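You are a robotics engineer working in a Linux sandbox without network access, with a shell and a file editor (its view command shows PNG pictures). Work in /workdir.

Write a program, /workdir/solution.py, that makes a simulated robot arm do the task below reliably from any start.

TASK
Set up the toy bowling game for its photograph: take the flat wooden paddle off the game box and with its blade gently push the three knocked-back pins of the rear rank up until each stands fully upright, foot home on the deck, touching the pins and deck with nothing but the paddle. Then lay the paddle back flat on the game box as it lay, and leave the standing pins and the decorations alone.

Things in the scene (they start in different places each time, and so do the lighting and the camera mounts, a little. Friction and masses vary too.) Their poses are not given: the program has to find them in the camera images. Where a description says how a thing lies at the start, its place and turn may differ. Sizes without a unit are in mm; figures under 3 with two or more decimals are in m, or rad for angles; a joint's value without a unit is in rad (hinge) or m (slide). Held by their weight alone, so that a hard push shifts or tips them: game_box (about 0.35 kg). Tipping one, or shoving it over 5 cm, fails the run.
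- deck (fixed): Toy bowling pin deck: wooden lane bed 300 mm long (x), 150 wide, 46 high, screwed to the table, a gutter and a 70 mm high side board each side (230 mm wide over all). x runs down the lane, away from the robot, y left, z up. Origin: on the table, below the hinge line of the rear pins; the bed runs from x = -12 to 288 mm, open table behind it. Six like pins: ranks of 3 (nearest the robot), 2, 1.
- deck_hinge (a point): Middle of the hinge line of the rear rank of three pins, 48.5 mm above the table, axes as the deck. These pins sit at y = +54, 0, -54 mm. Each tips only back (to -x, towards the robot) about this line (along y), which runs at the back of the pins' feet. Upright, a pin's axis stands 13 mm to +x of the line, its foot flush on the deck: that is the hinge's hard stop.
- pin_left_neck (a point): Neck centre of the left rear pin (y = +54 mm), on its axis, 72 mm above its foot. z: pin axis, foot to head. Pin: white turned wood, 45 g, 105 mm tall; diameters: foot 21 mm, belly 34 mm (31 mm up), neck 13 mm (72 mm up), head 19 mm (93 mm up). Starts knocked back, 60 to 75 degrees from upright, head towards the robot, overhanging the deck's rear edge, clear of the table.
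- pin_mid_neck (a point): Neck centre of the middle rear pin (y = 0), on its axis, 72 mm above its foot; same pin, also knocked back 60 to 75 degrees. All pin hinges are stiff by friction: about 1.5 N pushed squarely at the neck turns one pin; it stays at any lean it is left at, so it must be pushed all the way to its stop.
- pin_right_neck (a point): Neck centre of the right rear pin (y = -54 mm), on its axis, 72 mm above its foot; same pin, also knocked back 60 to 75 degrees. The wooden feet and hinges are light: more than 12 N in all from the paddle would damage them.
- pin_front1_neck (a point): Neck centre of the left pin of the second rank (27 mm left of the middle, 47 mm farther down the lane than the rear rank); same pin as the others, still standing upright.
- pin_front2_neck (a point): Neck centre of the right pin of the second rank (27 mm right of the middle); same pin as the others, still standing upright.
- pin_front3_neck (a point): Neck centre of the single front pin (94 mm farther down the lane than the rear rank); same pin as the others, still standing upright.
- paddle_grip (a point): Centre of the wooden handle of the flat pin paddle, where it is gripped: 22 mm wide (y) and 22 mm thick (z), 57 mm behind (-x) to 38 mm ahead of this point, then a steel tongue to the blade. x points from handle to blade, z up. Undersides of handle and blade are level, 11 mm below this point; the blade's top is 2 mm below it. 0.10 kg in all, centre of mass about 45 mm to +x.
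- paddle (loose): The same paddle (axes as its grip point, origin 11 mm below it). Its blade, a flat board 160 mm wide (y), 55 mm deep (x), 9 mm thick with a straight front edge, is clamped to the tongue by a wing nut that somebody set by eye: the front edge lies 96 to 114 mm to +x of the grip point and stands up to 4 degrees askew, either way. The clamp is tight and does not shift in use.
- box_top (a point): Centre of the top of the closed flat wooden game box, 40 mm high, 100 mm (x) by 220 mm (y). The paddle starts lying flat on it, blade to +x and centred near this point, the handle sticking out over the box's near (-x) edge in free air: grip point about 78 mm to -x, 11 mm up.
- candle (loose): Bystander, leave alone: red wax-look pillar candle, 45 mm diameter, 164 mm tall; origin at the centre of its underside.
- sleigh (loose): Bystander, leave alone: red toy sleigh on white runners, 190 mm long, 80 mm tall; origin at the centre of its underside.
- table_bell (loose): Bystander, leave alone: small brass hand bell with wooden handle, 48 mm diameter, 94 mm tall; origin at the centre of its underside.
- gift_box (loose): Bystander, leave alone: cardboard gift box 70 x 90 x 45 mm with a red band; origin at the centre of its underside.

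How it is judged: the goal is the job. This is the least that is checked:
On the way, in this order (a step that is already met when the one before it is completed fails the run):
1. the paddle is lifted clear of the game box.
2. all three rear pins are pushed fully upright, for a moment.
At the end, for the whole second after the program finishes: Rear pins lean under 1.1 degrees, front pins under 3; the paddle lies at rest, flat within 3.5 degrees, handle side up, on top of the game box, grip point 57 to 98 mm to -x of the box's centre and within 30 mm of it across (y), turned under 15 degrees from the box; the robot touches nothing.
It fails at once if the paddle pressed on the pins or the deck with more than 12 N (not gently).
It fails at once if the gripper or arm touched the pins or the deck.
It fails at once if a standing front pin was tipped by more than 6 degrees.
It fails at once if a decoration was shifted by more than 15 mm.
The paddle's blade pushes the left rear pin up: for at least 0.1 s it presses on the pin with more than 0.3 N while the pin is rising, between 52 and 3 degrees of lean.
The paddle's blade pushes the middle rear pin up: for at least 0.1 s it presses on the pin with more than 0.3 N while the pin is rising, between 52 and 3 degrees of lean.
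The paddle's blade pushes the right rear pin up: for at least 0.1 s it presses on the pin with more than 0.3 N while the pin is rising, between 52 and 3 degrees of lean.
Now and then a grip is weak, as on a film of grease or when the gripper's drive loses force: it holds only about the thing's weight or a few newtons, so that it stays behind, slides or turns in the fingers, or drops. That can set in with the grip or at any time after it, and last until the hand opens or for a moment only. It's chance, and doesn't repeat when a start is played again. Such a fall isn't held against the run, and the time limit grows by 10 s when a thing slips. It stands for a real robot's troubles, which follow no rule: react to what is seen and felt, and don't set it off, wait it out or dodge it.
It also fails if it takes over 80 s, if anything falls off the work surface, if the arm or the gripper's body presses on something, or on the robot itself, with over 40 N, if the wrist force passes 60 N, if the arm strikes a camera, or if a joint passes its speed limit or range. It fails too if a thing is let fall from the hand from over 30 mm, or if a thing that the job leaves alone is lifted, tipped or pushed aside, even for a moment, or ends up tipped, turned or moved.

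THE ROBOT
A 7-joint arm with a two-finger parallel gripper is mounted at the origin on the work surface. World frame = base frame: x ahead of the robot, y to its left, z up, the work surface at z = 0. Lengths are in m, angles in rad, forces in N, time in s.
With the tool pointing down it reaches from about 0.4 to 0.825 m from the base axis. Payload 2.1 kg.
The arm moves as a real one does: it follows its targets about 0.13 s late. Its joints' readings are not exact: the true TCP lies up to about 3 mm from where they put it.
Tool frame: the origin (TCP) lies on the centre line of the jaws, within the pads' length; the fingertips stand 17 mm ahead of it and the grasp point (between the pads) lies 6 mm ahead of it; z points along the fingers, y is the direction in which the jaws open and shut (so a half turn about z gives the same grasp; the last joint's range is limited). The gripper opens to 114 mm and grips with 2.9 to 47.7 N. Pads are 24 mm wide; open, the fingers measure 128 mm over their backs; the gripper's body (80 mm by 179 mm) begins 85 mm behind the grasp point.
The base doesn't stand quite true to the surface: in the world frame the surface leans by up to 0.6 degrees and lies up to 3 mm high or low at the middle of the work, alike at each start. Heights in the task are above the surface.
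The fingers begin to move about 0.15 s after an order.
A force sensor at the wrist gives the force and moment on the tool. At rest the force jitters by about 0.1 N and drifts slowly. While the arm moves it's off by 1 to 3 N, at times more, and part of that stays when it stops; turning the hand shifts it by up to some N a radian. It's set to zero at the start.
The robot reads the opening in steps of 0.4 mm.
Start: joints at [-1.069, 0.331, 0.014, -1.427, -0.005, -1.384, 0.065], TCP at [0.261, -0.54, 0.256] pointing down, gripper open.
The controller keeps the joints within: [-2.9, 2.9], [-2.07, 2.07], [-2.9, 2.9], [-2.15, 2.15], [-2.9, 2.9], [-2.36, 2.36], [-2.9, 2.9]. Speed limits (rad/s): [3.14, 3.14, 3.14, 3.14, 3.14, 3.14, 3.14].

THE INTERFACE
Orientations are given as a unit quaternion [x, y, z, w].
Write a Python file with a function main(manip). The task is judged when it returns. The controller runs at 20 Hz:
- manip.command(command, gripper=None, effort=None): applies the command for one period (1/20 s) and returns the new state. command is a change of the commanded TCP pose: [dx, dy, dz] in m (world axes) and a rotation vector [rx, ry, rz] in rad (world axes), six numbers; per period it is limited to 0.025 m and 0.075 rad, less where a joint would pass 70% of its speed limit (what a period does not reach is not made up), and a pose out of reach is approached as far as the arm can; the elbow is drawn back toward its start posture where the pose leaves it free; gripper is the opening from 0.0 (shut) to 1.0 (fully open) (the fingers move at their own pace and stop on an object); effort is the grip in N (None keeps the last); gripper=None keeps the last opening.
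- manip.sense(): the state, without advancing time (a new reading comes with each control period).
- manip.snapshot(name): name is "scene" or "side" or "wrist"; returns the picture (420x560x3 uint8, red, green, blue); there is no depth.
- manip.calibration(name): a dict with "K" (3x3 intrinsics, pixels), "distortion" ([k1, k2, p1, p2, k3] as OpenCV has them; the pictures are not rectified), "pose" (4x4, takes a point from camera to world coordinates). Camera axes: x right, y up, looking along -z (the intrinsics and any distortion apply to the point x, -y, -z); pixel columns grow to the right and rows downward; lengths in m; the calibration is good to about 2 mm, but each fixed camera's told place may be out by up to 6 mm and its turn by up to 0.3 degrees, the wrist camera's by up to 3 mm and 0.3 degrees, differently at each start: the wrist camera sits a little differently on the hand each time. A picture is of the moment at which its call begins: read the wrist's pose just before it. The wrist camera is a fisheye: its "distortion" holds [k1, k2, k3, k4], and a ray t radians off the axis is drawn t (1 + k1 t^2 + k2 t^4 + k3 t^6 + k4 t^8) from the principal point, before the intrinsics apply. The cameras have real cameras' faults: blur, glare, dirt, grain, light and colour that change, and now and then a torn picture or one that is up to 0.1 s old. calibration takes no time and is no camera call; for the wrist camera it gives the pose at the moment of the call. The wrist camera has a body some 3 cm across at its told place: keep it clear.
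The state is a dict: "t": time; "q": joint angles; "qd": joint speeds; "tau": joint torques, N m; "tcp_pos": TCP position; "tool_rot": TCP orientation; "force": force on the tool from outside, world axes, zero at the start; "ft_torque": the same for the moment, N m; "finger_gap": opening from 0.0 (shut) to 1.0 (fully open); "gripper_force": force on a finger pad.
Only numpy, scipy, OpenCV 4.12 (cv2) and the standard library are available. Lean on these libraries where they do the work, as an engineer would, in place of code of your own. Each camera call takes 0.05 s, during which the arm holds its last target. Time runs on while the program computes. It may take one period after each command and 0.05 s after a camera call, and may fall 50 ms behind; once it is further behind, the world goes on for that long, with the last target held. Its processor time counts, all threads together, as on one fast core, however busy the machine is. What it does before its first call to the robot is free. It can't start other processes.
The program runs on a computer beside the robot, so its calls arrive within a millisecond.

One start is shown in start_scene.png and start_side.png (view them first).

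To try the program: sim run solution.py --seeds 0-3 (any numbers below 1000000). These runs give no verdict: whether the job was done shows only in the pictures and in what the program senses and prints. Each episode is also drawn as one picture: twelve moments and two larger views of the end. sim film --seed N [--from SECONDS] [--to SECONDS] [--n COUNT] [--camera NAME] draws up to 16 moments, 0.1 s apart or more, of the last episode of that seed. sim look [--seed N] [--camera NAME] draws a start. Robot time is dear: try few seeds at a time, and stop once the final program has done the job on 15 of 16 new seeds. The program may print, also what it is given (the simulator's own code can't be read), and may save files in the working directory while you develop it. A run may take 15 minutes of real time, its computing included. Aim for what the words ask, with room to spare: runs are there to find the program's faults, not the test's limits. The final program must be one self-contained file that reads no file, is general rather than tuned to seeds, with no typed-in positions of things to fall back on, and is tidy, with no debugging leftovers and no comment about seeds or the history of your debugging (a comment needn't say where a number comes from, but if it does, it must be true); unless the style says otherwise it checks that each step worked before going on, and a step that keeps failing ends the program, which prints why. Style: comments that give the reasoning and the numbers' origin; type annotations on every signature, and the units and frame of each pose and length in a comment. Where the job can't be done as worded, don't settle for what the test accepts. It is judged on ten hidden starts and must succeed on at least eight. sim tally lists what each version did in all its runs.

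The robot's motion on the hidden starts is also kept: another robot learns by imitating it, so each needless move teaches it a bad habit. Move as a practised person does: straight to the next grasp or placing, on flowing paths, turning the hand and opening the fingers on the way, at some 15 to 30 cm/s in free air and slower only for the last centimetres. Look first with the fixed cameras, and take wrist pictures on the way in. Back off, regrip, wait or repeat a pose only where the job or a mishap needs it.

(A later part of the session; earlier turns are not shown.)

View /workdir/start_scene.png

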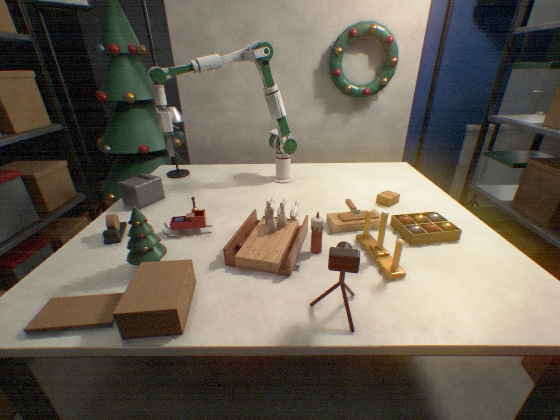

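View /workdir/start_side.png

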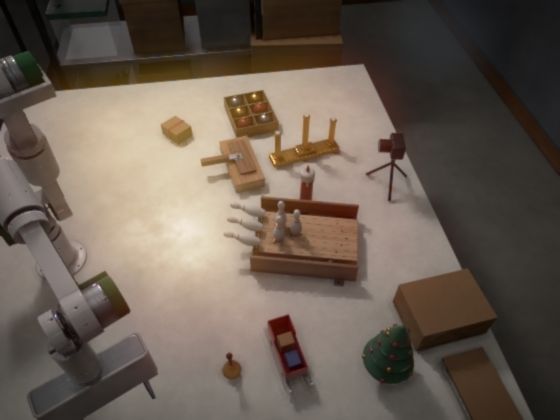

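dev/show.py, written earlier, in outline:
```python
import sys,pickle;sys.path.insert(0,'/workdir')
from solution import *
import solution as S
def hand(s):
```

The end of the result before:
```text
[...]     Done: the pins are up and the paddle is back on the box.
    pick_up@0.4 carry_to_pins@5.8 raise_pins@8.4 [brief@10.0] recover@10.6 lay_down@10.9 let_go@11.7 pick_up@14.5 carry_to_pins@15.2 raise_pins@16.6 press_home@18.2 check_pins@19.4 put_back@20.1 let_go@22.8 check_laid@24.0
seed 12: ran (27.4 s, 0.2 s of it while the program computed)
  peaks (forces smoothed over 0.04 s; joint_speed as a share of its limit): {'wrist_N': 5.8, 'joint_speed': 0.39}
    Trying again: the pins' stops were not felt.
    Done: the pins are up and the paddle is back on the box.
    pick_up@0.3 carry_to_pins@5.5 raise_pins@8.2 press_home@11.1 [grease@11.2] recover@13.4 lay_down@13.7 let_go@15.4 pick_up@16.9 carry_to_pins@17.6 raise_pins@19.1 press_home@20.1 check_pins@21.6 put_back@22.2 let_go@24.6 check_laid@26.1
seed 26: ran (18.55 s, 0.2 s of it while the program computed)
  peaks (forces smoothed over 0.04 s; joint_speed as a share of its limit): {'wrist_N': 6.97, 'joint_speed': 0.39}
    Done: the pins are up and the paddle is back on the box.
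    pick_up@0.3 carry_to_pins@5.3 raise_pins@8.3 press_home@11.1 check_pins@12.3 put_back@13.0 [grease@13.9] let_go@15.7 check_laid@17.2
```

```bash
cd /workdir/dev && python3 - <<'E'
from show import *
np.set_printoptions(precision=1,suppress=True)
for k,a,b in((9,9.9,15.4),(12,11.1,13.6)):
    log,pics=pickle.load(open(f'/workdir/data/s{k}.pkl','rb'))
    print(k)
    for s in log[::2]:
        if a<s['t']<b:print('%.2f'%s['t'],s['tag'],s['tcp_pos']*1e3,s['force'],'%.1f'%(s['finger_gap']*114))
E
python3 show.py 9 9.5 15.5; cp ../pics/a.png ../pics/b.png; python3 show.py 12 10.5 17
```

View /workdir/pics/b.png

```text
9
10.02 raise_pins [478.9  -7.5 125.2] [ 0.4  0.7 -1.8] 22.1
10.12 raise_pins [481.9  -7.7 128. ] [-0.4  0.7 -1.6] 22.1
10.22 raise_pins [481.9  -8.4 129.8] [-0.5  1.3 -1.8] 22.1
10.32 raise_pins [485.   -8.8 132.2] [ 0.4  0.6 -1.2] 21.7
10.42 raise_pins [488.8  -9.3 135. ] [ 0.3  0.3 -2.1] 21.7
10.52 raise_pins [492.4  -9.8 137.4] [-0.3  0.4 -1.8] 21.7
10.72 recover [498.  -10.3 139.8] [-0.1  0.4 -1.7] 21.7
10.82 recover [497.5 -10.3 139.7] [ 0.   0.7 -1.6] 22.1
10.97 lay_down [495.  -10.4 139.7] [-0.9  0.7 -0.7] 21.7
11.07 lay_down [495.1 -10.7 140.1] [-1.   1.  -1.7] 21.7
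11.17 lay_down [495.  -10.9 140.1] [-0.6  0.5 -0.7] 21.7
11.27 lay_down [496.8 -11.5 139.7] [ 0.4  0.9 -1.4] 21.7
11.42 lay_down [495.4 -13.3 139.4] [-0.1 -0.1 -1.4] 21.7
11.52 lay_down [495.7 -12.6 137. ] [-0.4 -0.7 -0.9] 21.7
11.62 lay_down [499.2 -10.9 130.8] [-1.8 -0.6 -2.3] 21.7
11.72 lay_down [502.5 -10.9 123.8] [-0.3 -0.1 -2.9] 21.7
11.82 let_go [502.9 -11.3 119.5] [-0.4  0.8 -1.4] 21.7
11.92 let_go [502.7 -11.7 116.9] [-0.3  0.3 -1.3] 22.1
12.02 let_go [502.3 -12.  115.6] [ 0.1  0.4 -1.4] 22.1
12.12 let_go [501.8 -12.2 114.7] [-0.2  1.2 -1.8] 22.1
12.22 let_go [498.7 -12.3 112.6] [ 0.5 -0.7 -0.8] 22.1
12.32 let_go [492.2 -12.2 110.6] [ 0.1  0.6 -0.2] 22.5
12.42 let_go [485.  -11.3 108.4] [-0.7  1.1  0. ] 22.5
12.52 let_go [477.7  -9.9 105.7] [ 0.3  0.2 -0.9] 22.5
12.62 let_go [470.6  -8.2 102.4] [ 0.3  1.6 -1.5] 22.5
12.72 let_go [463.9  -7.   98.5] [ 0.7  0.4 -1.3] 22.5
12.82 let_go [457.4  -5.9  94.1] [ 0.2  0.2 -1.2] 22.5
12.92 let_go [451.3  -5.   89.3] [-0.3  0.4  0.2] 22.5
13.02 let_go [445.5  -4.3  84. ] [ 0.5  0.8 -0.4] 22.5
13.12 let_go [440.   -3.4  78.3] [-0.7  0.2 -0.1] 22.5
13.22 let_go [435.   -2.5  72.2] [-0.9 -0.5  0.1] 22.1
13.32 let_go [430.6  -1.8  66.2] [-0.  -0.   0.1] 22.1
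13.42 let_go [426.8  -1.1  60.3] [-0.9  0.8 -0.2] 22.1
13.52 let_go [423.1  -0.6  53.2] [0.3 1.1 0. ] 22.1
13.62 let_go [419.8  -0.1  45.5] [ 0.2  1.1 -0.5] 22.1
13.72 let_go [417.    0.3  37.7] [0.3 0.5 0. ] 22.1
13.82 let_go [414.6   0.4  29.9] [-0.4  1.4 -1. ] 22.1
13.92 let_go [412.5   0.4  22.7] [-0.3 -0.3 -0.9] 22.1
14.02 let_go [411.4   0.4  18.6] [-0.7  0.8 -0.3] 22.1
14.12 let_go [411.3   0.4  17.5] [-0.6  0.9  0.7] 21.7
14.22 let_go [411.4   0.4  17.4] [-0.2  0.7  0.4] 21.7
14.32 let_go [411.3   0.4  17.4] [ 0.1  0.8 -0.2] 30.4
14.42 let_go [411.2   0.4  17.4] [ 0.2  0.6 -0.5] 43.0
14.57 pick_up [411.3   0.4  17.4] [ 0.1  0.6 -0.2] 58.6
14.67 pick_up [412.6  -0.3  17.1] [-0.1  0.3 -0.3] 59.7
14.82 pick_up [413.5  -0.8  17. ] [-0.4  0.5  0.1] 57.1
14.92 pick_up [413.6  -0.9  17. ] [-0.3  0.7 -0.2] 45.3
15.02 pick_up [413.7  -1.   17. ] [-0.2  0.9 -0.1] 32.0
15.12 pick_up [413.8  -0.9  17.1] [-0.2  1.2 -0.9] 21.7
15.27 carry_to_pins [413.8  -0.9  17.6] [ 0.4  0.7 -2. ] 21.7
15.37 carry_to_pins [412.   -1.4  20.4] [-0.   0.5 -2.3] 22.1
12
11.15 press_home [501.2 -35.7 146.1] [-2.7 -1.1 -2.2] 22.1
11.25 press_home [502.  -35.4 146.3] [-3.1 -1.3 -1.8] 22.1
11.35 press_home [503.3 -35.  146.5] [-3.1 -0.9 -1.1] 22.1
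11.45 press_home [504.3 -34.6 146.5] [-2.9 -1.2 -0.7] 22.1
11.55 press_home [505.4 -34.1 146.4] [-2.6 -1.  -0.5] 22.1
11.65 press_home [506.4 -33.8 146.3] [-2.6 -1.  -0.7] 22.1
11.75 press_home [507.5 -33.3 146.3] [-3.2 -0.6 -0.6] 22.1
11.85 press_home [508.6 -32.9 146.3] [-2.8 -1.1 -1. ] 22.1
11.95 press_home [509.7 -32.5 146.3] [-2.9 -0.9 -0.8] 22.1
12.05 press_home [510.  -32.5 146.1] [-3.9 -1.7 -0.6] 22.1
12.15 press_home [510.3 -32.9 145.8] [-4.7 -1.5 -0.3] 22.1
12.25 press_home [511.6 -33.8 146. ] [-3.9 -1.7 -0.9] 22.1
12.35 press_home [515.4 -31.7 146.9] [ 0.2 -1.3 -1.9] 22.1
12.45 press_home [516.3 -25.6 146.8] [-2.8  1.  -0.1] 22.1
12.55 press_home [516.8 -27.4 146.4] [-1.8 -0.3 -0.4] 22.1
12.65 press_home [517.4 -28.8 146.3] [-1.8 -0.5 -0.3] 22.1
12.75 press_home [517.8 -29.3 146.2] [-3.1 -0.6  0.4] 22.1
12.85 press_home [517.9 -29.5 146.1] [-4.8 -1.2  1.5] 22.5
12.95 press_home [518.7 -29.7 146. ] [-4.8 -1.1  0.9] 22.5
13.05 press_home [519.8 -30.  146.2] [-4.4 -1.   1.3] 22.5
13.15 press_home [520.7 -30.1 146.3] [-4.9 -1.1  1.1] 22.5
13.25 press_home [522.  -29.5 146.4] [-4.2 -2.1  1.6] 22.5
13.35 press_home [523.1 -29.1 146.5] [-4.3 -1.4  1.2] 22.5
13.45 press_home [524.1 -28.7 146.4] [-4.6 -1.5  1.3] 22.5
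13.55 recover [524.2 -28.6 146.3] [-4.8 -1.6  1.3] 22.5
0.10  deck_shape [619.3 -29.5  -0.   -9.6   0.    0. ] [65.9 64.  65.8] 0.59
0.10  deck_shape [619.3 -30.   -0.   -9.5   0.   -0. ] [67.8 63.5 65.3] 0.58
0.10  deck_shape [620.9 -20.6  -0.  -12.3   0.    0. ] [62.6 65.  62.8] 0.37
0.10  box_with_handle_shape [478.1 404.3   0.   22.4  -0.    0. ] [] 0.72
0.10  box_with_handle_shape [478.  404.6   0.   22.6  -0.    0. ] [] 0.71
0.10  box_with_handle_shape [478.2 403.7   0.   22.2   0.    0. ] [] 0.70
4.52 pick_up box_shape [486.1 397.5   4.   23.6  -0.2  -0.3] [] 0.74
4.52 pick_up paddle in hand [  3.2  -2.3 -67.9  -1.7  -0.1   0.1] [110.3  -1.5] edge W [516.2 400.5  48.4  18.3  -0.2   0.1] 0.76
5.32 pick_up paddle in hand [-1.  -0.6 -3.3 -0.4 -0.2  0.4] [110.8  -1.3] edge W [515.8 400.   48.3  18.3  -0.4   0.4] 0.79
5.77 pick_up paddle in hand [ 0.2 -1.5 -0.1  0.6 -0.1  0.4] [110.9  -1.5] edge W [515.7 400.   48.4  18.9  -0.4   0.4] 0.75
5.77 pick_up box_shape [485.5 398.2   1.7  23.8  -0.1  -0.3] [] 0.70
6.27 carry_to paddle in hand [ 0.1 -1.6 -0.   0.6  0.3  0.4] [111.   -1.6] edge W [516.1 380.3  73.8  17.3   0.    0.2] 0.87
7.32 carry_to paddle in hand [-0.  -1.5  0.1  0.5  0.5  0.4] [111.1  -1.5] edge W [499.8 135.3  79.4   0.3   2.    0. ] 0.86
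8.37 raise_pi paddle in hand [-0.2 -1.4  0.1  0.4  0.5  0.3] [111.2  -1.4] edge W [533.7 -14.3  63.   -9.7   1.1  -0. ] 0.92
8.37 raise_pi deck_shape [629.5 -31.2  -3.3  -9.1   0.1   0.2] [59.3 71.9 75.1] 0.56
8.37 raise_pi deck_shape [629.6 -31.2  -3.4  -9.2   0.    0.2] [59.2 71.5 73.6] 0.49
9.27 raise_pi paddle in hand [-0.2 -1.3 -0.3  0.4  0.5  0.4] [111.3  -1.4] edge W [560.4 -20.8  89.6  -9.2   0.2  -0. ] 0.82
9.27 raise_pi deck_shape [629.1 -31.2  -3.8  -9.1   0.    0.2] [58.6 59.2 58.8] 0.75
9.92 raise_pi paddle in hand [-0.2 -1.2 -0.5  0.4  0.3  0.3] [111.3  -1.4] edge W [581.5 -24.2 113.6  -9.3  -0.3   0. ] 0.83
9.92 raise_pi deck_shape [628.6 -31.1  -4.2  -9.1   0.1   0.2] [37.1 37.6 37.1] 0.77
10.52 raise_pi paddle in hand [-2.2 -0.5  0.3 -3.9 -4.8  0.4] [111.7  -1. ] edge W [599.  -33.8 139.8 -13.   -5.2   0.2] 0.18
10.52 raise_pi paddle in hand [ 3.  -2.2 -5.2  0.5 59.6  0.5] [107.8  -1.6] edge W [547.8 -21.2  32.7 -11.3  59.2  -2.7] 0.83
10.52 raise_pi paddle in hand [  0.2  -0.7 -12.9  -0.2  57.8   0.8] [107.   -0.4] edge W [547.8 -19.5  27.2  -9.6  57.5  -0.5] 0.81
10.57 raise_pi paddle in hand [ 3.4 -2.4 -3.5  0.8 60.   0.7] [108.2  -1.8] edge W [549.7 -21.5  34.7 -11.5  59.6  -3. ] 0.78
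10.82 recover box_shape [485.5 407.3  -7.9  22.6  -0.1   0. ] [] 0.77
10.82 recover paddle in hand [ 3.2 -2.4 -3.3  0.8 59.9  0.7] [108.4  -1.9] edge W [553.1 -21.7  36.  -11.5  59.4  -3. ] 0.78
11.27 lay_down paddle in hand [ 2.5 -2.4 -3.8  0.6 63.3  0.7] [110.3  -1.5] edge W [536.4 -20.7  26.5 -12.4  68.3  -3.2] 0.77
14.42 let_go paddle in hand [ 3.2 -1.2 -4.3 -0.  -7.3  0.2] [111.4  -1.3] edge W [522.9 -19.1   5.5 -10.2  -0.3   0.2] 0.97
14.67 pick_up paddle in hand [ 1.6 -0.8 -4.2 -0.1 -7.1  0.4] [111.4  -1.2] edge W [522.9 -19.2   5.6 -10.1  -0.4   0.4] 0.96
15.12 pick_up paddle in hand [ 0.3 -1.3 -4.4  0.2 -6.8  0.3] [111.5  -1.3] edge W [522.8 -20.    5.6 -10.1  -0.4   0.3] 0.89
15.62 carry_to paddle in hand [ 0.  -1.3 -5.8 -0.1 -3.3  0. ] [111.4  -1.3] edge W [520.3 -21.5  29.3 -10.4   3.4  -0.2] 0.91
16.07 carry_to paddle in hand [ 0.1 -1.4 -5.  -0.1 -2.6  0.1] [111.4  -1.4] edge W [525.8 -16.3  96.4  -9.4   1.5  -0. ] 0.91
16.57 raise_pi paddle in hand [ 0.1 -1.5 -4.8 -0.  -2.6 -0. ] [111.4  -1.4] edge W [568.6 -21.5 105.5  -9.1   0.2  -0.1] 0.90
16.57 raise_pi deck_shape [628.7 -30.9  -3.8  -8.9   0.1   0.2] [35.3 36.5 35.7] 0.64
16.57 raise_pi deck_shape [628.9 -30.9  -4.   -9.    0.1   0.2] [35.5 36.7 35.7] 0.63
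16.97 raise_pi paddle in hand [ 0.1 -1.5 -5.  -0.1 -2.7  0.1] [111.5  -1.4] edge W [580.7 -23.6 112.   -9.1  -0.1   0.1] 0.81
16.97 raise_pi deck_shape [628.7 -30.9  -3.9  -9.   -0.    0.3] [35.2 35.8 35.4] 0.77
17.57 raise_pi paddle in hand [ 0.2 -1.4 -5.1 -0.1 -2.6  0.1] [111.3  -1.4] edge W [600.2 -26.4 127.7  -9.1   0.2   0. ] 0.84
17.57 raise_pi deck_shape [628.3 -30.8  -4.2  -9.   -0.1   0.4] [20.9 21.2 20.8] 0.79
20.02 check_pi paddle in hand [ 0.2 -1.4 -5.  -0.1 -2.9  0.1] [111.4  -1.4] edge W [618.9 -29.4 138.8  -9.2  -0.5   0.1] 0.77
20.02 check_pi deck_shape [627.9 -30.9  -3.7  -8.9   0.    0.4] [-0.2 -0.3 -0.1] 0.76
21.42 put_back paddle in hand [ 0.4 -1.6 -4.7  0.1 -2.4  0.2] [111.1  -1.5] edge W [541.8 207.9 107.1   5.5   0.3   0.1] 0.88
22.37 put_back paddle in hand [ 0.6 -1.5 -4.6  0.  -2.7  0.3] [110.9  -1.5] edge W [518.5 405.2  72.4  17.5  -0.2   0.2] 0.78
23.97 check_la box_shape [486.1 397.9   2.8  23.8   0.1  -0.3] [] 0.81
23.97 check_la paddle in hand [  7.   -0.2 -61.5   0.   -3.    0.4] [111.   -1.4] edge W [529.  414.4  46.9  17.8  -0.3   0.2] 0.76
9.52 raise_pi [456.7  -5.1 100.6  -7.9  -0.4  -0.4] [ 1.7 -0.3  1.8] F [-2.4  0.7 -5.9] M [15.2 79.8  0.8] 22.1 47.4 q4 -1.96
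9.57 raise_pi [458.5  -5.2 102.7  -8.   -0.4  -0.4] [ 1.7 -0.3  1.7] F [-2.1  0.4 -5.5] M [13.5 80.9 -0.6] 22.1 47.4 q4 -1.96
9.62 raise_pi [460.3  -5.4 104.8  -8.   -0.5  -0.4] [ 1.8 -0.3  1.7] F [-3.1  1.1 -5. ] M [12.5 83.7 -0.9] 22.1 47.4 q4 -1.95
9.67 raise_pi [462.1  -5.6 107.   -8.1  -0.5  -0.3] [ 1.8 -0.3  1.6] F [-2.   0.5 -5.5] M [12.2 84.9 -1.5] 22.1 47.4 q4 -1.95
9.72 raise_pi [464.1  -5.7 109.2  -8.1  -0.6  -0.3] [ 1.8 -0.3  1.6] F [-2.6  0.6 -5.2] M [12.8 86.1 -0.7] 22.1 47.4 q4 -1.94
9.77 raise_pi [466.1  -5.9 111.1  -8.2  -0.6  -0.3] [ 1.9 -0.3  1.6] F [-2.4  0.9 -4.6] M [12.1 85.1 -1.2] 22.1 47.4 q4 -1.94
9.82 raise_pi [468.   -6.1 112.7  -8.2  -0.6  -0.3] [ 1.9 -0.3  1.6] F [-2.4  0.2 -4.5] M [12.9 85.9 -1.6] 22.1 47.4 q4 -1.93
9.87 raise_pi [469.9  -6.4 114.1  -8.3  -0.6  -0.3] [ 1.9 -0.3  1.6] F [-2.2  0.  -3.6] M [12.6 87.3 -1.3] 22.1 47.4 q4 -1.92
9.92 raise_pi [471.7  -6.6 115.5  -8.3  -0.6  -0.3] [ 1.9 -0.3  1.6] F [-2.3  0.6 -4.2] M [13.2 87.  -1.9] 22.1 47.4 q4 -1.92
10.02 raise_pi [479.   -7.5 119.2  -8.3  -1.2  -0.3] [ 1.7 -0.3  1.6] F [ 0.4  0.7 -1.8] M [-3.1  1.  -0.3] 22.1 47.7 q4 -1.90
10.07 raise_pi [482.7  -7.7 121.   -8.3  -1.5  -0.2] [ 1.7 -0.3  1.6] F [ 0.5  0.1 -0.6] M [  1.3 -10.   -0.8] 22.1 47.7 q4 -1.90
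10.12 raise_pi [482.1  -7.7 122.   -7.9  -1.1  -0.3] [ 1.8 -0.3  1.6] F [-0.4  0.7 -1.6] M [ 1.1  1.1 -0.1] 22.1 47.7 q4 -1.89
10.17 raise_pi [480.9  -8.2 122.9  -7.9  -0.7  -0.4] [ 1.8 -0.3  1.6] F [-1.2  0.6 -0.8] M [ 3.   8.4 -0.8] 22.1 47.7 q4 -1.89
10.22 raise_pi [482.   -8.5 123.8  -8.2  -0.6  -0.4] [ 1.8 -0.3  1.6] F [-0.5  1.3 -1.8] M [ 0.8  3.3 -0.6] 22.1 47.7 q4 -1.88
10.27 raise_pi [483.5  -8.6 125.1  -8.2  -0.5  -0.4] [ 1.9 -0.3  1.5] F [-0.3  0.6 -1.8] M [ 3.3  6.  -0.3] 22.1 47.7 q4 -1.88
10.32 raise_pi [485.1  -8.8 126.2  -8.2  -0.5  -0.4] [ 1.9 -0.3  1.4] F [ 0.4  0.6 -1.2] M [ 1.3  0.4 -0.4] 21.7 47.7 q4 -1.87
10.37 raise_pi [487.   -9.1 127.7  -8.1  -0.4  -0.3] [ 2.  -0.3  1.3] F [ 0.1  0.7 -1.7] M [1.1 0.9 0.1] 21.7 47.7 q4 -1.87
10.42 raise_pi [488.8  -9.3 129.   -8.1  -0.4  -0.3] [ 2.  -0.3  1.3] F [ 0.3  0.3 -2.1] M [ 1.1  1.3 -1. ] 21.7 47.7 q4 -1.86
10.47 raise_pi [490.6  -9.6 130.2  -8.1  -0.4  -0.3] [ 1.9 -0.3  1.2] F [-0.5  1.1 -1.9] M [ 1.9  1.6 -0.3] 21.7 47.7 q4 -1.85
10.52 raise_pi [492.4  -9.8 131.4  -8.1  -0.4  -0.3] [ 1.9 -0.3  1.1] F [-0.3  0.4 -1.8] M [ 1.   1.5 -0. ] 21.7 47.7 q4 -1.85
10.67 recover [497.3 -10.4 133.6  -8.1  -0.5  -0.3] [0. 0. 0.] F [-0.1  0.3 -2.2] M [ 1.6 -0.3  0.2] 21.7 47.7 q4 -1.84
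10.72 recover [498.1 -10.4 133.8  -8.1  -0.6  -0.3] [0. 0. 0.] F [-0.1  0.4 -1.7] M [ 1.1  0.1 -0.4] 21.7 47.7 q4 -1.84
10.77 recover [498.1 -10.3 133.8  -8.1  -0.6  -0.3] [0. 0. 0.] F [-0.3  0.3 -1.1] M [ 2.4 -0.4 -0.4] 21.7 47.7 q4 -1.84
10.82 recover [497.5 -10.4 133.7  -8.1  -0.5  -0.3] [0. 0. 0.] F [ 0.   0.7 -1.6] M [ 2.1  1.5 -0.5] 22.1 35.7 q4 -1.84
10.92 lay_down [496.3 -10.4 133.6  -8.1  -0.2  -0.3] [-0.1 -0.   0. ] F [ 0.4  0.2 -1.8] M [ 1.5  0.3 -0.6] 21.7 47.7 q4 -1.84
10.97 lay_down [495.  -10.4 133.7  -8.1   0.1  -0.4] [-0.2 -0.1 -0. ] F [-0.9  0.7 -0.7] M [ 2.9 10.1 -0.8] 21.7 47.7 q4 -1.84
11.02 lay_down [495.  -10.7 133.8  -8.1   0.3  -0.4] [-0.4 -0.1 -0. ] F [-0.3  0.7 -2. ] M [-0.3 -0.6 -0.5] 21.7 47.7 q4 -1.83
11.07 lay_down [495.  -10.7 134.1  -8.2   0.9  -0.3] [-0.5 -0.2 -0. ] F [-1.   1.  -1.7] M [ 1.1 -0.8 -0. ] 21.7 47.7 q4 -1.82
11.12 lay_down [494.7 -10.7 134.2  -8.3   1.9  -0.3] [-0.5 -0.2 -0. ] F [-0.8  1.  -0.6] M [ 2.1 -0.7  0.2] 21.7 47.7 q4 -1.81
11.17 lay_down [494.7 -10.8 134.1  -8.5   3.1  -0.2] [-0.4 -0.1 -0. ] F [-0.6  0.5 -0.7] M [ 1.3  0.5 -0.1] 21.7 47.7 q4 -1.80
11.22 lay_down [496.  -11.1 133.8  -8.6   4.   -0.1] [-0.2 -0.1 -0. ] F [-0.   0.4 -2.2] M [-0.4 -1.2 -0.4] 21.7 47.7 q4 -1.78
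11.27 lay_down [496.3 -11.4 133.8  -8.8   5.   -0.1] [-0.1 -0.  -0. ] F [ 0.4  0.9 -1.4] M [ 1.1 -6.6 -0.5] 21.7 47.7 q4 -1.77
11.37 lay_down [495.1 -12.5 133.5  -9.    6.3  -0. ] [ 0.2 -0.  -0.7] F [ 0.  -0.1 -1.5] M [-0.4 -7.7 -0.7] 21.7 47.7 q4 -1.75
11.42 lay_down [494.7 -13.2 133.4  -9.1   6.6  -0. ] [ 0.7 -0.1 -2.1] F [-0.1 -0.1 -1.4] M [-2.9 -8.   0.2] 21.7 47.7 q4 -1.75
11.47 lay_down [494.8 -13.  132.7  -9.1   6.7  -0. ] [ 1.2 -0.2 -3.4] F [ 0.   0.1 -0.4] M [ 0.2 -7.6 -0.7] 21.7 47.7 q4 -1.75
11.52 lay_down [495.  -12.5 131.1  -9.    6.8  -0. ] [ 1.7 -0.2 -4.8] F [-0.4 -0.7 -0.9] M [-1.8 -2.4 -0.5] 21.7 47.7 q4 -1.75
11.57 lay_down [496.7 -11.7 128.4  -8.9   6.8   0. ] [ 1.7 -0.2 -4.8] F [-0.9 -0.7 -0.8] M [-1.1 -9.9  0.1] 21.7 47.7 q4 -1.75
11.62 lay_down [498.5 -10.8 124.8  -8.7   6.7   0. ] [ 1.2 -0.2 -3.4] F [-1.8 -0.6 -2.3] M [-1.5 -7.9  0.5] 21.7 47.7 q4 -1.75
11.67 lay_down [500.6 -10.4 121.1  -8.7   6.7   0.1] [ 0.7 -0.1 -2.1] F [-1.6  0.4 -3.3] M [  1.6 -12.7  -0.2] 21.7 47.7 q4 -1.75
11.72 lay_down [501.8 -10.8 117.9  -8.6   6.7   0. ] [ 0.2 -0.  -0.7] F [-0.3 -0.1 -2.9] M [ -0.7 -11.9  -0.3] 21.7 47.7 q4 -1.75
11.77 let_go [502.1 -11.  115.3  -8.7   6.8   0. ] [ 0.   0.  -0.7] F [ 0.3  0.6 -2. ] M [-0.1 -9.2 -0.1] 21.7 47.7 q4 -1.75
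11.82 let_go [502.2 -11.2 113.6  -8.7   6.8   0.1] [ 0.   0.  -1.7] F [-0.4  0.8 -1.4] M [-0.3 -9.2 -0.7] 21.7 47.7 q4 -1.75
11.87 let_go [502.2 -11.4 112.2  -8.7   6.8   0.1] [ 0.   0.  -0.7] F [-0.4  0.2 -0.5] M [ -0.5 -10.3   0.3] 21.7 47.7 q4 -1.75
11.92 let_go [502.  -11.6 110.9  -8.7   6.8   0. ] [0. 0. 0.] F [-0.3  0.3 -1.3] M [-0.5 -9.8 -0.9] 22.1 2.9 q4 -1.76
11.97 let_go [501.7 -11.8 110.   -8.7   6.9   0. ] [0. 0. 0.] F [-0.1  0.3 -1.3] M [-0.3 -8.9 -0.2] 22.1 2.9 q4 -1.76
12.02 let_go [501.6 -11.9 109.6  -8.7   6.9   0. ] [0. 0. 0.] F [ 0.1  0.4 -1.4] M [-0.9 -8.8  0.1] 22.1 2.9 q4 -1.76
12.07 let_go [501.5 -12.  109.3  -8.7   6.9   0. ] [-1.1  0.2 -0.3] F [-0.2  0.3 -1.6] M [-0.7 -9.9 -0.1] 22.1 2.9 q4 -1.76
< truncated lines 171-289 >
....8 -0.5 -1.3] M [-16.   65.7   2.2] 22.1 47.5 q4 -1.83
11.00 raise_pi [499.3 -36.6 139.7  21.8  -0.1  -0.6] [0.6 0.2 0.1] F [-2.2 -1.  -1.3] M [-18.   65.2   2.4] 22.1 47.5 q4 -1.83
11.05 raise_pi [500.1 -36.2 139.9  21.7  -0.   -0.6] [0.6 0.2 0.1] F [-2.3 -1.2 -1.8] M [-17.6  65.7   1.6] 22.1 47.5 q4 -1.83
11.10 press_ho [500.8 -36.  140.   21.7  -0.   -0.6] [0.  0.  0.1] F [-2.6 -1.1 -1.8] M [-17.8  65.1   1.4] 22.1 47.5 q4 -1.83
11.15 press_ho [501.3 -35.8 140.1  21.7  -0.   -0.6] [ 0.6  0.2 -0. ] F [-2.7 -1.1 -2.2] M [-16.7  63.    2.3] 22.1 47.5 q4 -1.82
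11.20 press_ho [501.5 -35.7 140.2  21.7   0.   -0.6] [ 0.6  0.2 -0. ] F [-2.5 -1.7 -2.1] M [-15.4  66.3   2.7] 22.1 47.5 q4 -1.82
11.25 press_ho [502.  -35.5 140.3  21.7   0.   -0.6] [ 0.6  0.2 -0. ] F [-3.1 -1.3 -1.8] M [-15.6  65.9   2.3] 22.1 47.5 q4 -1.82
11.30 press_ho [502.8 -35.2 140.5  21.7  -0.   -0.6] [ 0.6  0.2 -0. ] F [-3.1 -0.7 -1.2] M [-12.1  60.7   3.3] 22.1 47.7 q4 -1.82
11.35 press_ho [503.3 -35.  140.5  21.7  -0.   -0.6] [ 0.6  0.2 -0. ] F [-3.1 -0.9 -1.1] M [-11.5  59.2   4.1] 22.1 47.7 q4 -1.82
11.40 press_ho [503.8 -34.8 140.5  21.7  -0.   -0.6] [ 0.6  0.2 -0. ] F [-3.3 -0.5 -1. ] M [-10.8  59.3   2.8] 22.1 47.7 q4 -1.82
11.45 press_ho [504.3 -34.6 140.5  21.7  -0.   -0.6] [ 0.6  0.2 -0. ] F [-2.9 -1.2 -0.7] M [-11.   58.6   2.6] 22.1 47.7 q4 -1.82
11.50 press_ho [504.9 -34.4 140.5  21.7  -0.   -0.6] [ 0.6  0.2 -0. ] F [-2.9 -1.3 -0.6] M [-9.5 58.7  2.3] 22.1 47.7 q4 -1.82
11.55 press_ho [505.4 -34.2 140.4  21.7  -0.   -0.6] [ 0.6  0.2 -0. ] F [-2.6 -1.  -0.5] M [-14.6  59.4   2. ] 22.1 47.7 q4 -1.82
11.60 press_ho [505.9 -34.1 140.3  21.7   0.   -0.6] [ 0.6  0.2 -0. ] F [-2.9 -0.9 -0.1] M [-15.   58.4   2.2] 22.1 47.7 q4 -1.81
11.65 press_ho [506.4 -33.8 140.3  21.7  -0.   -0.6] [ 0.6  0.2 -0. ] F [-2.6 -1.  -0.7] M [-16.5  58.    2.8] 22.1 47.7 q4 -1.81
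11.70 press_ho [507.  -33.6 140.3  21.7   0.   -0.6] [ 0.6  0.2 -0. ] F [-3.  -0.5 -0.7] M [-15.5  57.5   0.6] 22.1 47.7 q4 -1.81
11.75 press_ho [507.5 -33.4 140.3  21.6   0.   -0.6] [ 0.6  0.2 -0. ] F [-3.2 -0.6 -0.6] M [-14.   57.    1.9] 22.1 47.7 q4 -1.81
11.80 press_ho [508.1 -33.2 140.3  21.6   0.   -0.6] [ 0.6  0.2 -0. ] F [-2.9 -0.8 -0.8] M [-15.3  57.7   1.6] 22.1 47.7 q4 -1.81
11.85 press_ho [508.6 -33.  140.3  21.6   0.   -0.6] [ 0.6  0.2 -0. ] F [-2.8 -1.1 -1. ] M [-14.5  56.4   1.1] 22.1 47.7 q4 -1.81
11.90 press_ho [509.1 -32.7 140.2  21.6   0.   -0.6] [ 0.6  0.2 -0. ] F [-2.3 -0.8 -0.8] M [-15.7  56.2   1.6] 22.1 47.7 q4 -1.81
11.95 press_ho [509.7 -32.5 140.3  21.6   0.   -0.6] [ 0.6  0.2 -0. ] F [-2.9 -0.9 -0.8] M [-16.6  56.9   1.4] 22.1 47.7 q4 -1.81
12.00 press_ho [509.9 -32.5 140.2  21.7   0.1  -0.6] [ 0.6  0.2 -0. ] F [-3.  -1.7 -0.6] M [-22.2  69.6   3.1] 22.1 47.7 q4 -1.81
12.05 press_ho [510.  -32.6 140.1  21.7   0.1  -0.6] [ 0.6  0.2 -0. ] F [-3.9 -1.7 -0.6] M [-22.5  80.7   4.3] 22.1 47.7 q4 -1.80
12.10 press_ho [510.1 -32.7 140.   21.6   0.2  -0.6] [ 0.5  0.2 -0. ] F [-4.2 -1.7 -0.5] M [-21.5  90.5   5.3] 22.1 47.7 q4 -1.80
12.15 press_ho [510.3 -33.  139.8  21.5   0.2  -0.6] [ 0.4  0.2 -0. ] F [-4.7 -1.5 -0.3] M [-19.3 100.7   5.3] 22.1 47.7 q4 -1.80
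12.20 press_ho [510.7 -33.4 139.8  21.5   0.2  -0.6] [ 0.4  0.2 -0. ] F [-4.5 -1.4 -1. ] M [-21.4  95.5   4.7] 22.1 47.7 q4 -1.80
12.25 press_ho [511.6 -33.9 140.   21.4   0.1  -0.6] [ 0.4  0.2 -0. ] F [-3.9 -1.7 -0.9] M [-21.2  72.    5.4] 22.1 47.7 q4 -1.80
12.30 press_ho [513.2 -33.6 140.5  21.4  -0.   -0.7] [ 0.6  0.2 -0. ] F [-1.4 -1.  -0.7] M [-20.2  45.8   4.8] 22.1 47.7 q4 -1.80
12.35 press_ho [515.5 -31.8 140.9  21.5  -0.3  -0.7] [ 0.6  0.2 -0. ] F [ 0.2 -1.3 -1.9] M [-8.2  6.1 -0.7] 22.1 47.7 q4 -1.80
12.40 press_ho [516.9 -28.1 141.1  21.9  -0.3  -0.6] [ 0.6  0.2 -0. ] F [-1.2 -0.3 -0.9] M [ 1.6 27.4 11.2] 22.1 47.7 q4 -1.79
12.45 press_ho [516.3 -25.7 140.8  22.1  -0.2  -0.5] [ 0.6  0.2 -0. ] F [-2.8  1.  -0.1] M [ 2.5 61.5  2. ] 22.1 47.7 q4 -1.79
12.50 press_ho [516.5 -26.6 140.5  22.1  -0.1  -0.6] [ 0.6  0.2 -0. ] F [-1.6 -0.5 -0.1] M [-5.7 47.9  5.7] 22.1 47.7 q4 -1.79
12.55 press_ho [516.9 -27.4 140.4  22.   -0.1  -0.6] [ 0.6  0.2 -0. ] F [-1.8 -0.3 -0.4] M [-4.4 43.4  8.4] 22.1 47.7 q4 -1.79
12.60 press_ho [517.1 -28.1 140.4  21.8  -0.1  -0.6] [ 0.6  0.2 -0. ] F [-2.2 -0.1 -0. ] M [-3.1 43.4  8.4] 22.1 47.7 q4 -1.79
12.65 press_ho [517.5 -28.9 140.3  21.7  -0.1  -0.6] [ 0.6  0.2 -0. ] F [-1.8 -0.5 -0.3] M [-3.5 43.9  9.1] 22.1 47.7 q4 -1.79
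12.70 press_ho [517.7 -29.4 140.3  21.7  -0.   -0.6] [ 0.6  0.2 -0. ] F [-2.2 -0.5 -0.5] M [-7.4 49.2  9.5] 22.1 47.7 q4 -1.79
12.75 press_ho [517.8 -29.4 140.2  21.7   0.1  -0.6] [ 0.6  0.2 -0. ] F [-3.1 -0.6  0.4] M [-8.7 62.6  8.6] 22.1 47.7 q4 -1.79
12.80 press_ho [517.8 -29.5 140.2  21.6   0.1  -0.6] [ 0.6  0.2 -0. ] F [-3.9 -0.9  0.9] M [-11.9  77.7   6.7] 22.1 47.7 q4 -1.79
12.85 press_ho [517.9 -29.5 140.1  21.6   0.2  -0.6] [ 0.6  0.2 -0. ] F [-4.8 -1.2  1.5] M [-16.8  94.7   5.6] 22.5 47.7 q4 -1.79
12.90 press_ho [518.2 -29.6 140.   21.5   0.2  -0.6] [ 0.4  0.2 -0. ] F [-4.7 -0.7  1.6] M [-15.8  99.1   4.9] 22.5 47.7 q4 -1.79
12.95 press_ho [518.7 -29.7 140.   21.5   0.2  -0.6] [ 0.4  0.2 -0. ] F [-4.8 -1.1  0.9] M [-16.4 100.4   5.5] 22.5 47.7 q4 -1.78
13.00 press_ho [519.3 -29.9 140.1  21.5   0.2  -0.6] [ 0.4  0.2 -0. ] F [-4.6 -1.   1. ] M [-16.1 100.2   5.5] 22.5 47.7 q4 -1.78
13.05 press_ho [519.8 -30.  140.2  21.4   0.2  -0.6] [ 0.4  0.2 -0. ] F [-4.4 -1.   1.3] M [-15.3  99.9   5.6] 22.5 47.7 q4 -1.78
13.10 press_ho [520.2 -30.1 140.2  21.4   0.2  -0.6] [ 0.4  0.2 -0. ] F [-4.9 -0.8  1.5] M [-14.7  99.1   5.8] 22.5 47.7 q4 -1.78
13.15 press_ho [520.7 -30.2 140.3  21.3   0.1  -0.6] [ 0.4  0.2 -0. ] F [-4.9 -1.1  1.1] M [-15.9 100.    5.9] 22.5 47.7 q4 -1.78
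13.20 press_ho [521.4 -29.9 140.3  21.3   0.1  -0.7] [ 0.4  0.2 -0. ] F [-4.3 -1.7  1.5] M [-24.   94.8   4.1] 22.5 47.7 q4 -1.78
13.25 press_ho [522.  -29.6 140.4  21.4   0.1  -0.7] [ 0.4  0.2 -0. ] F [-4.2 -2.1  1.6] M [-22.7  93.8   5.3] 22.5 47.7 q4 -1.78
13.30 press_ho [522.6 -29.4 140.5  21.5   0.1  -0.8] [ 0.4  0.2 -0. ] F [-4.7 -1.3  1. ] M [-23.6  94.5   5.3] 22.5 47.7 q4 -1.78
13.35 press_ho [523.1 -29.2 140.5  21.5   0.1  -0.8] [ 0.4  0.1 -0. ] F [-4.3 -1.4  1.2] M [-23.3  95.2   4.5] 22.5 47.7 q4 -1.78
13.40 press_ho [523.6 -28.9 140.5  21.6   0.1  -0.8] [ 0.4  0.2 -0. ] F [-4.7 -1.4  1.2] M [-23.9  96.6   4.2] 22.5 47.7 q4 -1.78
13.45 press_ho [524.1 -28.8 140.5  21.6   0.1  -0.9] [-0.6 -2.7 -0.2] F [-4.6 -1.5  1.3] M [-24.3  96.1   3.8] 22.5 47.7 q4 -1.77
13.50 recover [524.2 -28.7 140.4  21.6   0.1  -0.9] [0. 0. 0.] F [-4.8 -1.9  1.3] M [-22.3  93.    4.9] 22.5 47.7 q4 -1.77
13.55 recover [524.2 -28.7 140.3  21.5   0.1  -0.8] [0. 0. 0.] F [-4.8 -1.6  1.3] M [-21.8  91.1   5.8] 22.5 47.7 q4 -1.77
13.60 recover [524.2 -28.7 140.3  21.5   0.1  -0.8] [0. 0. 0.] F [-4.6 -1.5  1.1] M [-21.6  92.8   5.6] 22.5 47.7 q4 -1.77
13.65 recover [524.2 -28.7 140.3  21.5   0.1  -0.8] [0. 0. 0.] F [-4.8 -1.7  1.5] M [-21.1  94.9   5. ] 22.5 47.7 q4 -1.77
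13.75 lay_down [524.2 -28.7 140.3  21.5   0.1  -0.8] [-0.7 -0.3  0. ] F [-4.8 -1.5  1.7] M [-21.2 100.    4.9] 22.5 47.7 q4 -1.77
13.80 lay_down [524.2 -28.7 140.2  21.5   0.1  -0.8] [-2.2 -0.8  0. ] F [-5.1 -1.6  1.7] M [-22.2 102.7   4.3] 22.5 47.7 q4 -1.77
13.85 lay_down [524.3 -28.7 140.2  21.4   0.   -0.8] [-3.6 -1.4  0. ] F [-4.7 -1.8  2.2] M [-20.2  97.    5.2] 22.5 47.7 q4 -1.77
13.90 lay_down [524.2 -28.6 140.   21.4  -0.2  -0.8] [-5. -2.  0.] F [-2.3 -1.6  0.8] M [-20.4  45.9   2.5] 22.5 47.7 q4 -1.78
13.95 lay_down [523.  -27.6 139.9  21.6  -0.4  -0.7] [-6.3 -2.5  0. ] F [ 0.4 -1.3 -0.2] M [-5.   2.2 -0.1] 22.1 47.7 q4 -1.78
14.00 lay_down [520.7 -25.2 139.5  21.6  -0.7  -0.7] [-6.6 -2.6  0. ] F [ 2.6  0.7 -2.4] M [  5.7 -20.5  -1.3] 22.1 47.7 q4 -1.79
14.05 lay_down [514.3 -26.2 139.6  22.2  -0.6  -0.6] [-6.6 -2.6  0. ] F [ 2.2  0.5 -0.3] M [13.1  1.   1.8] 22.1 47.7 q4 -1.81
14.10 lay_down [506.8 -31.1 139.7  21.6  -0.3  -0.6] [-6.6 -2.6  0. ] F [2.  0.9 0.4] M [-1.3  3.1 -1.3] 22.1 47.7 q4 -1.82
14.15 lay_down [498.7 -35.9 139.9  21.4  -0.1  -0.5] [-6.6 -2.6  0. ] F [ 1.6  0.8 -1. ] M [ 0.7  3.  -0.3] 22.1 47.7 q4 -1.84
14.20 lay_down [490.3 -40.  140.1  21.3   0.1  -0.4] [-6.6 -2.6  0. ] F [ 2.1  0.2 -1.4] M [ 1.9  2.1 -1.4] 22.1 47.7 q4 -1.85
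14.25 lay_down [481.9 -43.8 140.1  21.1   0.4  -0.2] [-6.3 -2.5  0. ] F [ 0.5 -1.3 -0.7] M [ 1.9 15.9 -0.4] 22.1 47.7 q4 -1.86
14.30 lay_down [475.6 -47.2 140.2  21.    0.4  -0.2] [-5. -2.  0.] F [-0.1 -1.  -1. ] M [ 0.   1.4 -0.5] 22.1 47.7 q4 -1.88
14.35 lay_down [469.5 -50.1 140.3  20.9   0.4  -0.1] [-3.6 -1.4 -0. ] F [-0.2 -1.5 -1.1] M [ 1.1  6.4 -0.8] 22.1 47.7 q4 -1.89
14.40 lay_down [464.3 -52.7 140.4  20.8   0.4  -0.1] [-2.2 -0.8 -0. ] F [-0.8 -0.9 -0.6] M [ 2.4  6.2 -0.8] 22.1 47.7 q4 -1.90
14.45 lay_down [460.4 -54.7 140.4  20.8   0.4  -0.1] [-0.7 -0.3 -0. ] F [-0.1 -0.2 -1.9] M [-1.2  7.3 -0.8] 22.1 47.7 q4 -1.91
14.55 lay_down [456.6 -55.8 140.3  20.8   0.4  -0. ] [-0.   0.  -0.8] F [ 0.  -0.3 -1.8] M [0.8 4.6 0.2] 22.1 47.7 q4 -1.92
14.60 lay_down [456.2 -55.9 140.   20.8   0.3  -0. ] [-0.   0.  -2.4] F [ 0.1 -0.1 -0.9] M [ 1.1  4.3 -0.6] 22.1 47.7 q4 -1.92
14.65 lay_down [456.2 -55.7 139.2  20.9   0.3  -0. ] [-0.   0.  -4.1] F [ 0.2  0.7 -1.2] M [ 2.   2.7 -1.3] 22.1 47.7 q4 -1.92
14.70 lay_down [456.2 -55.5 137.8  20.9   0.2  -0.1] [-0.   0.  -5.5] F [-0.1  0.2 -0.9] M [ 1.5  6.  -1.1] 22.1 47.7 q4 -1.92
14.75 lay_down [456.6 -54.9 134.5  21.    0.1  -0.1] [-0.   0.  -5.8] F [ 0.4  0.2 -0.9] M [ 2.8  1.7 -0.8] 22.1 47.7 q4 -1.93
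14.80 lay_down [456.4 -54.1 129.7  21.1   0.1  -0. ] [-0.   0.  -5.8] F [-0.2  1.3 -0.2] M [12.7  1.8  0. ] 22.1 47.7 q4 -1.93
14.85 lay_down [456.  -54.8 124.2  21.2   0.2  -0.1] [-0.   0.  -5.8] F [-0.6 -0.5 -0.7] M [0.7 3.4 0.4] 22.1 47.7 q4 -1.94
14.90 lay_down [455.7 -55.2 118.2  21.2   0.2  -0. ] [-0.   0.  -5.8] F [-0.8  0.2 -0.4] M [ 1.4  2.9 -0.3] 22.1 47.7 q4 -1.95
14.95 lay_down [455.6 -55.4 112.3  21.2   0.2  -0. ] [-0.   0.  -5.8] F [ 0.3 -1.2 -1.5] M [ 3.1  2.3 -0.2] 22.1 47.7 q4 -1.95
15.00 lay_down [455.4 -55.6 106.3  21.2   0.2  -0. ] [-0.   0.  -5.8] F [-0.4 -0.6 -2. ] M [4.4 1.5 0.1] 22.1 47.7 q4 -1.96
15.05 lay_down [455.3 -55.9 100.4  21.2   0.3  -0. ] [-0.   0.  -5.8] F [-0.7 -1.2 -2.1] M [ 2.6  2.7 -0.4] 22.1 47.7 q4 -1.97
15.10 lay_down [455.2 -56.   94.5  21.2   0.3  -0. ] [-0.   0.  -5.8] F [-0.2  0.1 -1.5] M [ 1.9  2.1 -0.3] 22.1 47.7 q4 -1.97
15.15 lay_down [455.2 -55.9  88.6  21.3   0.3  -0. ] [-0.   0.  -5.8] F [-1.3  0.6 -1.1] M [2.1 2.6 0.2] 22.1 47.7 q4 -1.98
15.20 lay_down [455.2 -55.9  82.8  21.3   0.3  -0. ] [-0.   0.  -5.8] F [ 0.2 -0.1 -1.1] M [ 3.8  3.1 -0.2] 22.1 47.7 q4 -1.99
15.25 lay_down [455.2 -55.8  77.   21.3   0.2  -0. ] [-0.   0.  -5.5] F [-0.1 -0.  -2. ] M [2.9 2.4 0.3] 22.1 47.7 q4 -1.99
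15.30 lay_down [455.2 -55.8  71.2  21.4   0.2  -0. ] [-0.   0.  -4.1] F [ 0.7 -0.2 -1.9] M [ 4.   1.7 -0.1] 22.1 47.7 q4 -2.00
15.35 lay_down [455.  -55.7  66.   21.4   0.3   0. ] [-0.   0.  -2.4] F [ 0.2 -1.  -1.8] M [ 3.1  1.8 -0.3] 22.1 47.7 q4 -2.00
15.40 lay_down [454.8 -55.7  61.8  21.5   0.3   0. ] [-0.   0.  -0.8] F [ 0.5  0.2 -2.1] M [ 1.   3.8 -1. ] 22.1 47.7 q4 -2.01
15.45 let_go [454.7 -55.7  59.   21.5   0.3   0. ] [ 0.   0.  -0.7] F [-0.1  0.2 -2. ] M [ 2.3  4.1 -1.4] 22.1 47.7 q4 -2.01
15.50 let_go [454.9 -55.7  57.4  21.5   0.2   0. ] [ 0.   0.  -1.7] F [-0.   0.9 -1.3] M [ 2.4  3.2 -0.9] 22.1 47.7 q4 -2.01
15.55 let_go [455.2 -55.7  56.1  21.5   0.2  -0. ] [ 0.   0.  -0.7] F [ 0.  -0.4 -0.9] M [2.9 0.7 0.2] 22.1 47.7 q4 -2.01
15.60 let_go [455.2 -55.7  55.   21.5   0.2  -0. ] [0. 0. 0.] F [ 0.2  0.1 -1.2] M [1.6 1.2 0.7] 22.1 47.7 q4 -2.01
15.65 let_go [455.1 -55.6  54.2  21.5   0.2  -0. ] [0. 0. 0.] F [ 0.  -0.  -0.7] M [2.3 1.5 1. ] 22.1 47.7 q4 -2.01
15.70 let_go [455.2 -55.6  53.9  21.5   0.2  -0. ] [0. 0. 0.] F [ 0.  -0.2 -1.1] M [2.3 2.  0.4] 22.1 47.7 q4 -2.02
15.75 let_go [455.2 -55.6  53.8  21.5   0.2  -0. ] [-0.4 -0.1 -0.7] F [ 0.1 -0.2 -1.1] M [2.6 1.6 0.4] 22.1 47.7 q4 -2.02
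15.80 let_go [455.3 -55.6  53.5  21.5   0.2  -0. ] [-1.1 -0.4 -2.1] F [ 0.  -0.1 -1. ] M [3.1 1.8 0.7] 22.1 47.7 q4 -2.02
15.85 let_go [455.1 -55.7  52.6  21.5   0.1  -0. ] [-1.7 -0.7 -3.2] F [-0.1 -0.1 -1. ] M [ 3.6  0.6 -0.4] 22.1 47.7 q4 -2.02
15.90 let_go [454.5 -55.9  50.8  21.6   0.1  -0. ] [-1.6 -0.6 -3.4] F [ 0.5  0.1 -0.8] M [1.2 0.7 0.1] 22.1 47.7 q4 -2.02
15.95 let_go [453.5 -56.1  48.1  21.6   0.   -0.1] [-1.5 -0.6 -3.5] F [ 0.  -1.  -0.4] M [3.2 0.5 0.9] 22.1 47.7 q4 -2.03
16.00 let_go [452.  -56.4  45.1  21.4   0.   -0. ] [-1.4 -0.5 -3.5] F [0.9 0.4 0.6] M [ 8.  -0.7 -2.2] 22.1 47.7 q4 -2.03
16.05 let_go [450.7 -56.8  41.7  21.5   0.   -0. ] [-1.2 -0.5 -3.6] F [ 0.5 -0.9  0. ] M [ 9.6 -1.6 -0.3] 22.1 47.7 q4 -2.04
16.10 let_go [449.1 -57.5  38.3  21.5   0.1  -0. ] [-1.1 -0.4 -3.6] F [ 0.8 -0.6  0. ] M [12.3 -1.1 -0. ] 22.1 47.7 q4 -2.04
16.15 let_go [447.6 -58.1  34.7  21.5   0.1  -0. ] [-1.  -0.4 -3.7] F [ 0.4 -0.9 -0.2] M [11.3 -0.5 -0.5] 22.1 47.7 q4 -2.05
16.20 let_go [446.3 -58.6  31.   21.6   0.1  -0. ] [-0.8 -0.3 -3.7] F [ 0.7 -0.6  0.2] M [13.  -0.9 -0.9] 22.1 47.7 q4 -2.05
16.25 let_go [445.1 -59.2  27.4  21.6   0.1  -0. ] [-0.7 -0.3 -3.6] F [-0.   0.2  0.1] M [11.8 -1.8  0.2] 22.1 47.7 q4 -2.06
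16.30 let_go [444.1 -59.7  23.7  21.7   0.1  -0. ] [-0.4 -0.2 -2.3] F [-0.1 -0.2  0.3] M [10.7 -1.2 -0.9] 22.1 47.7 q4 -2.06
16.35 let_go [443.3 -60.   20.4  21.7   0.2  -0. ] [-0.1 -0.1 -0.8] F [ 0.5  0.1 -0.3] M [13.5 -2.  -0.5] 22.1 47.7 q4 -2.07
16.40 let_go [442.8 -60.3  18.   21.7   0.2  -0. ] [ 0.   0.  -0.6] F [ 0.6  0.2 -0.6] M [12.7 -3.1  0.8] 22.1 47.7 q4 -2.07
16.45 let_go [442.6 -60.4  16.6  21.8   0.2  -0. ] [ 0.   0.  -0.6] F [ 0.3  0.2 -0.8] M [10.4 -3.   0. ] 22.1 47.7 q4 -2.07
16.50 let_go [442.8 -60.6  15.9  21.8   0.1  -0. ] [0. 0. 0.] F [-0.5  0.3  2.7] M [ 28.9 -12.9   4.1] 22.1 47.7 q4 -2.07
16.55 let_go [443.8 -60.7  15.7  21.8  -0.   -0.1] [0. 0. 0.] F [-0.4  0.4  3.6] M [ 30.8 -13.7   2.4] 22.1 47.7 q4 -2.07
16.60 let_go [444.  -60.8  15.5  21.7  -0.1  -0.1] [0. 0. 0.] F [-0. -0.  3.] M [ 31.5 -27.7   2.7] 22.1 47.7 q4 -2.07
16.65 let_go [443.2 -60.8  15.   21.6   0.   -0.1] [0. 0. 0.] F [ 0.2  0.6 -0. ] M [ 4.5  0.8 -0. ] 24.7 0.0 q4 -2.07
16.70 let_go [442.1 -60.8  14.7  21.6   0.2  -0. ] [0. 0. 0.] F [ 0.4 -0.8  0.4] M [ 4.9  1.  -1.2] 30.4 0.0 q4 -2.07
16.75 let_go [441.4 -60.7  14.5  21.6   0.3   0. ] [0. 0. 0.] F [ 0.1 -0.1 -0. ] M [ 3.3  1.3 -0.7] 36.5 0.0 q4 -2.07
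16.80 let_go [441.3 -60.7  14.5  21.6   0.3   0. ] [0. 0. 0.] F [ 0.3 -0.   0.2] M [ 3.9  0.9 -1.6] 43.0 0.0 q4 -2.07
16.90 pick_up [441.6 -60.7  14.5  21.6   0.3   0. ] [-0.6 -0.3  0.2] F [ 0.2 -0.1  0.4] M [ 3.8  0.3 -1. ] 55.9 0.0 q4 -2.07
16.95 pick_up [441.8 -60.8  14.5  21.5   0.2   0. ] [-1.7 -1.   0.5] F [0.4 0.  0.1] M [ 5.2  0.2 -0.8] 58.6 0.0 q4 -2.07
17.00 pick_up [441.3 -61.3  14.6  21.5   0.3  -0. ] [-1.7 -1.   0.5] F [ 0.6 -0.3 -0.1] M [ 2.8 -4.1 -0.3] 59.4 0.0 q4 -2.07
```

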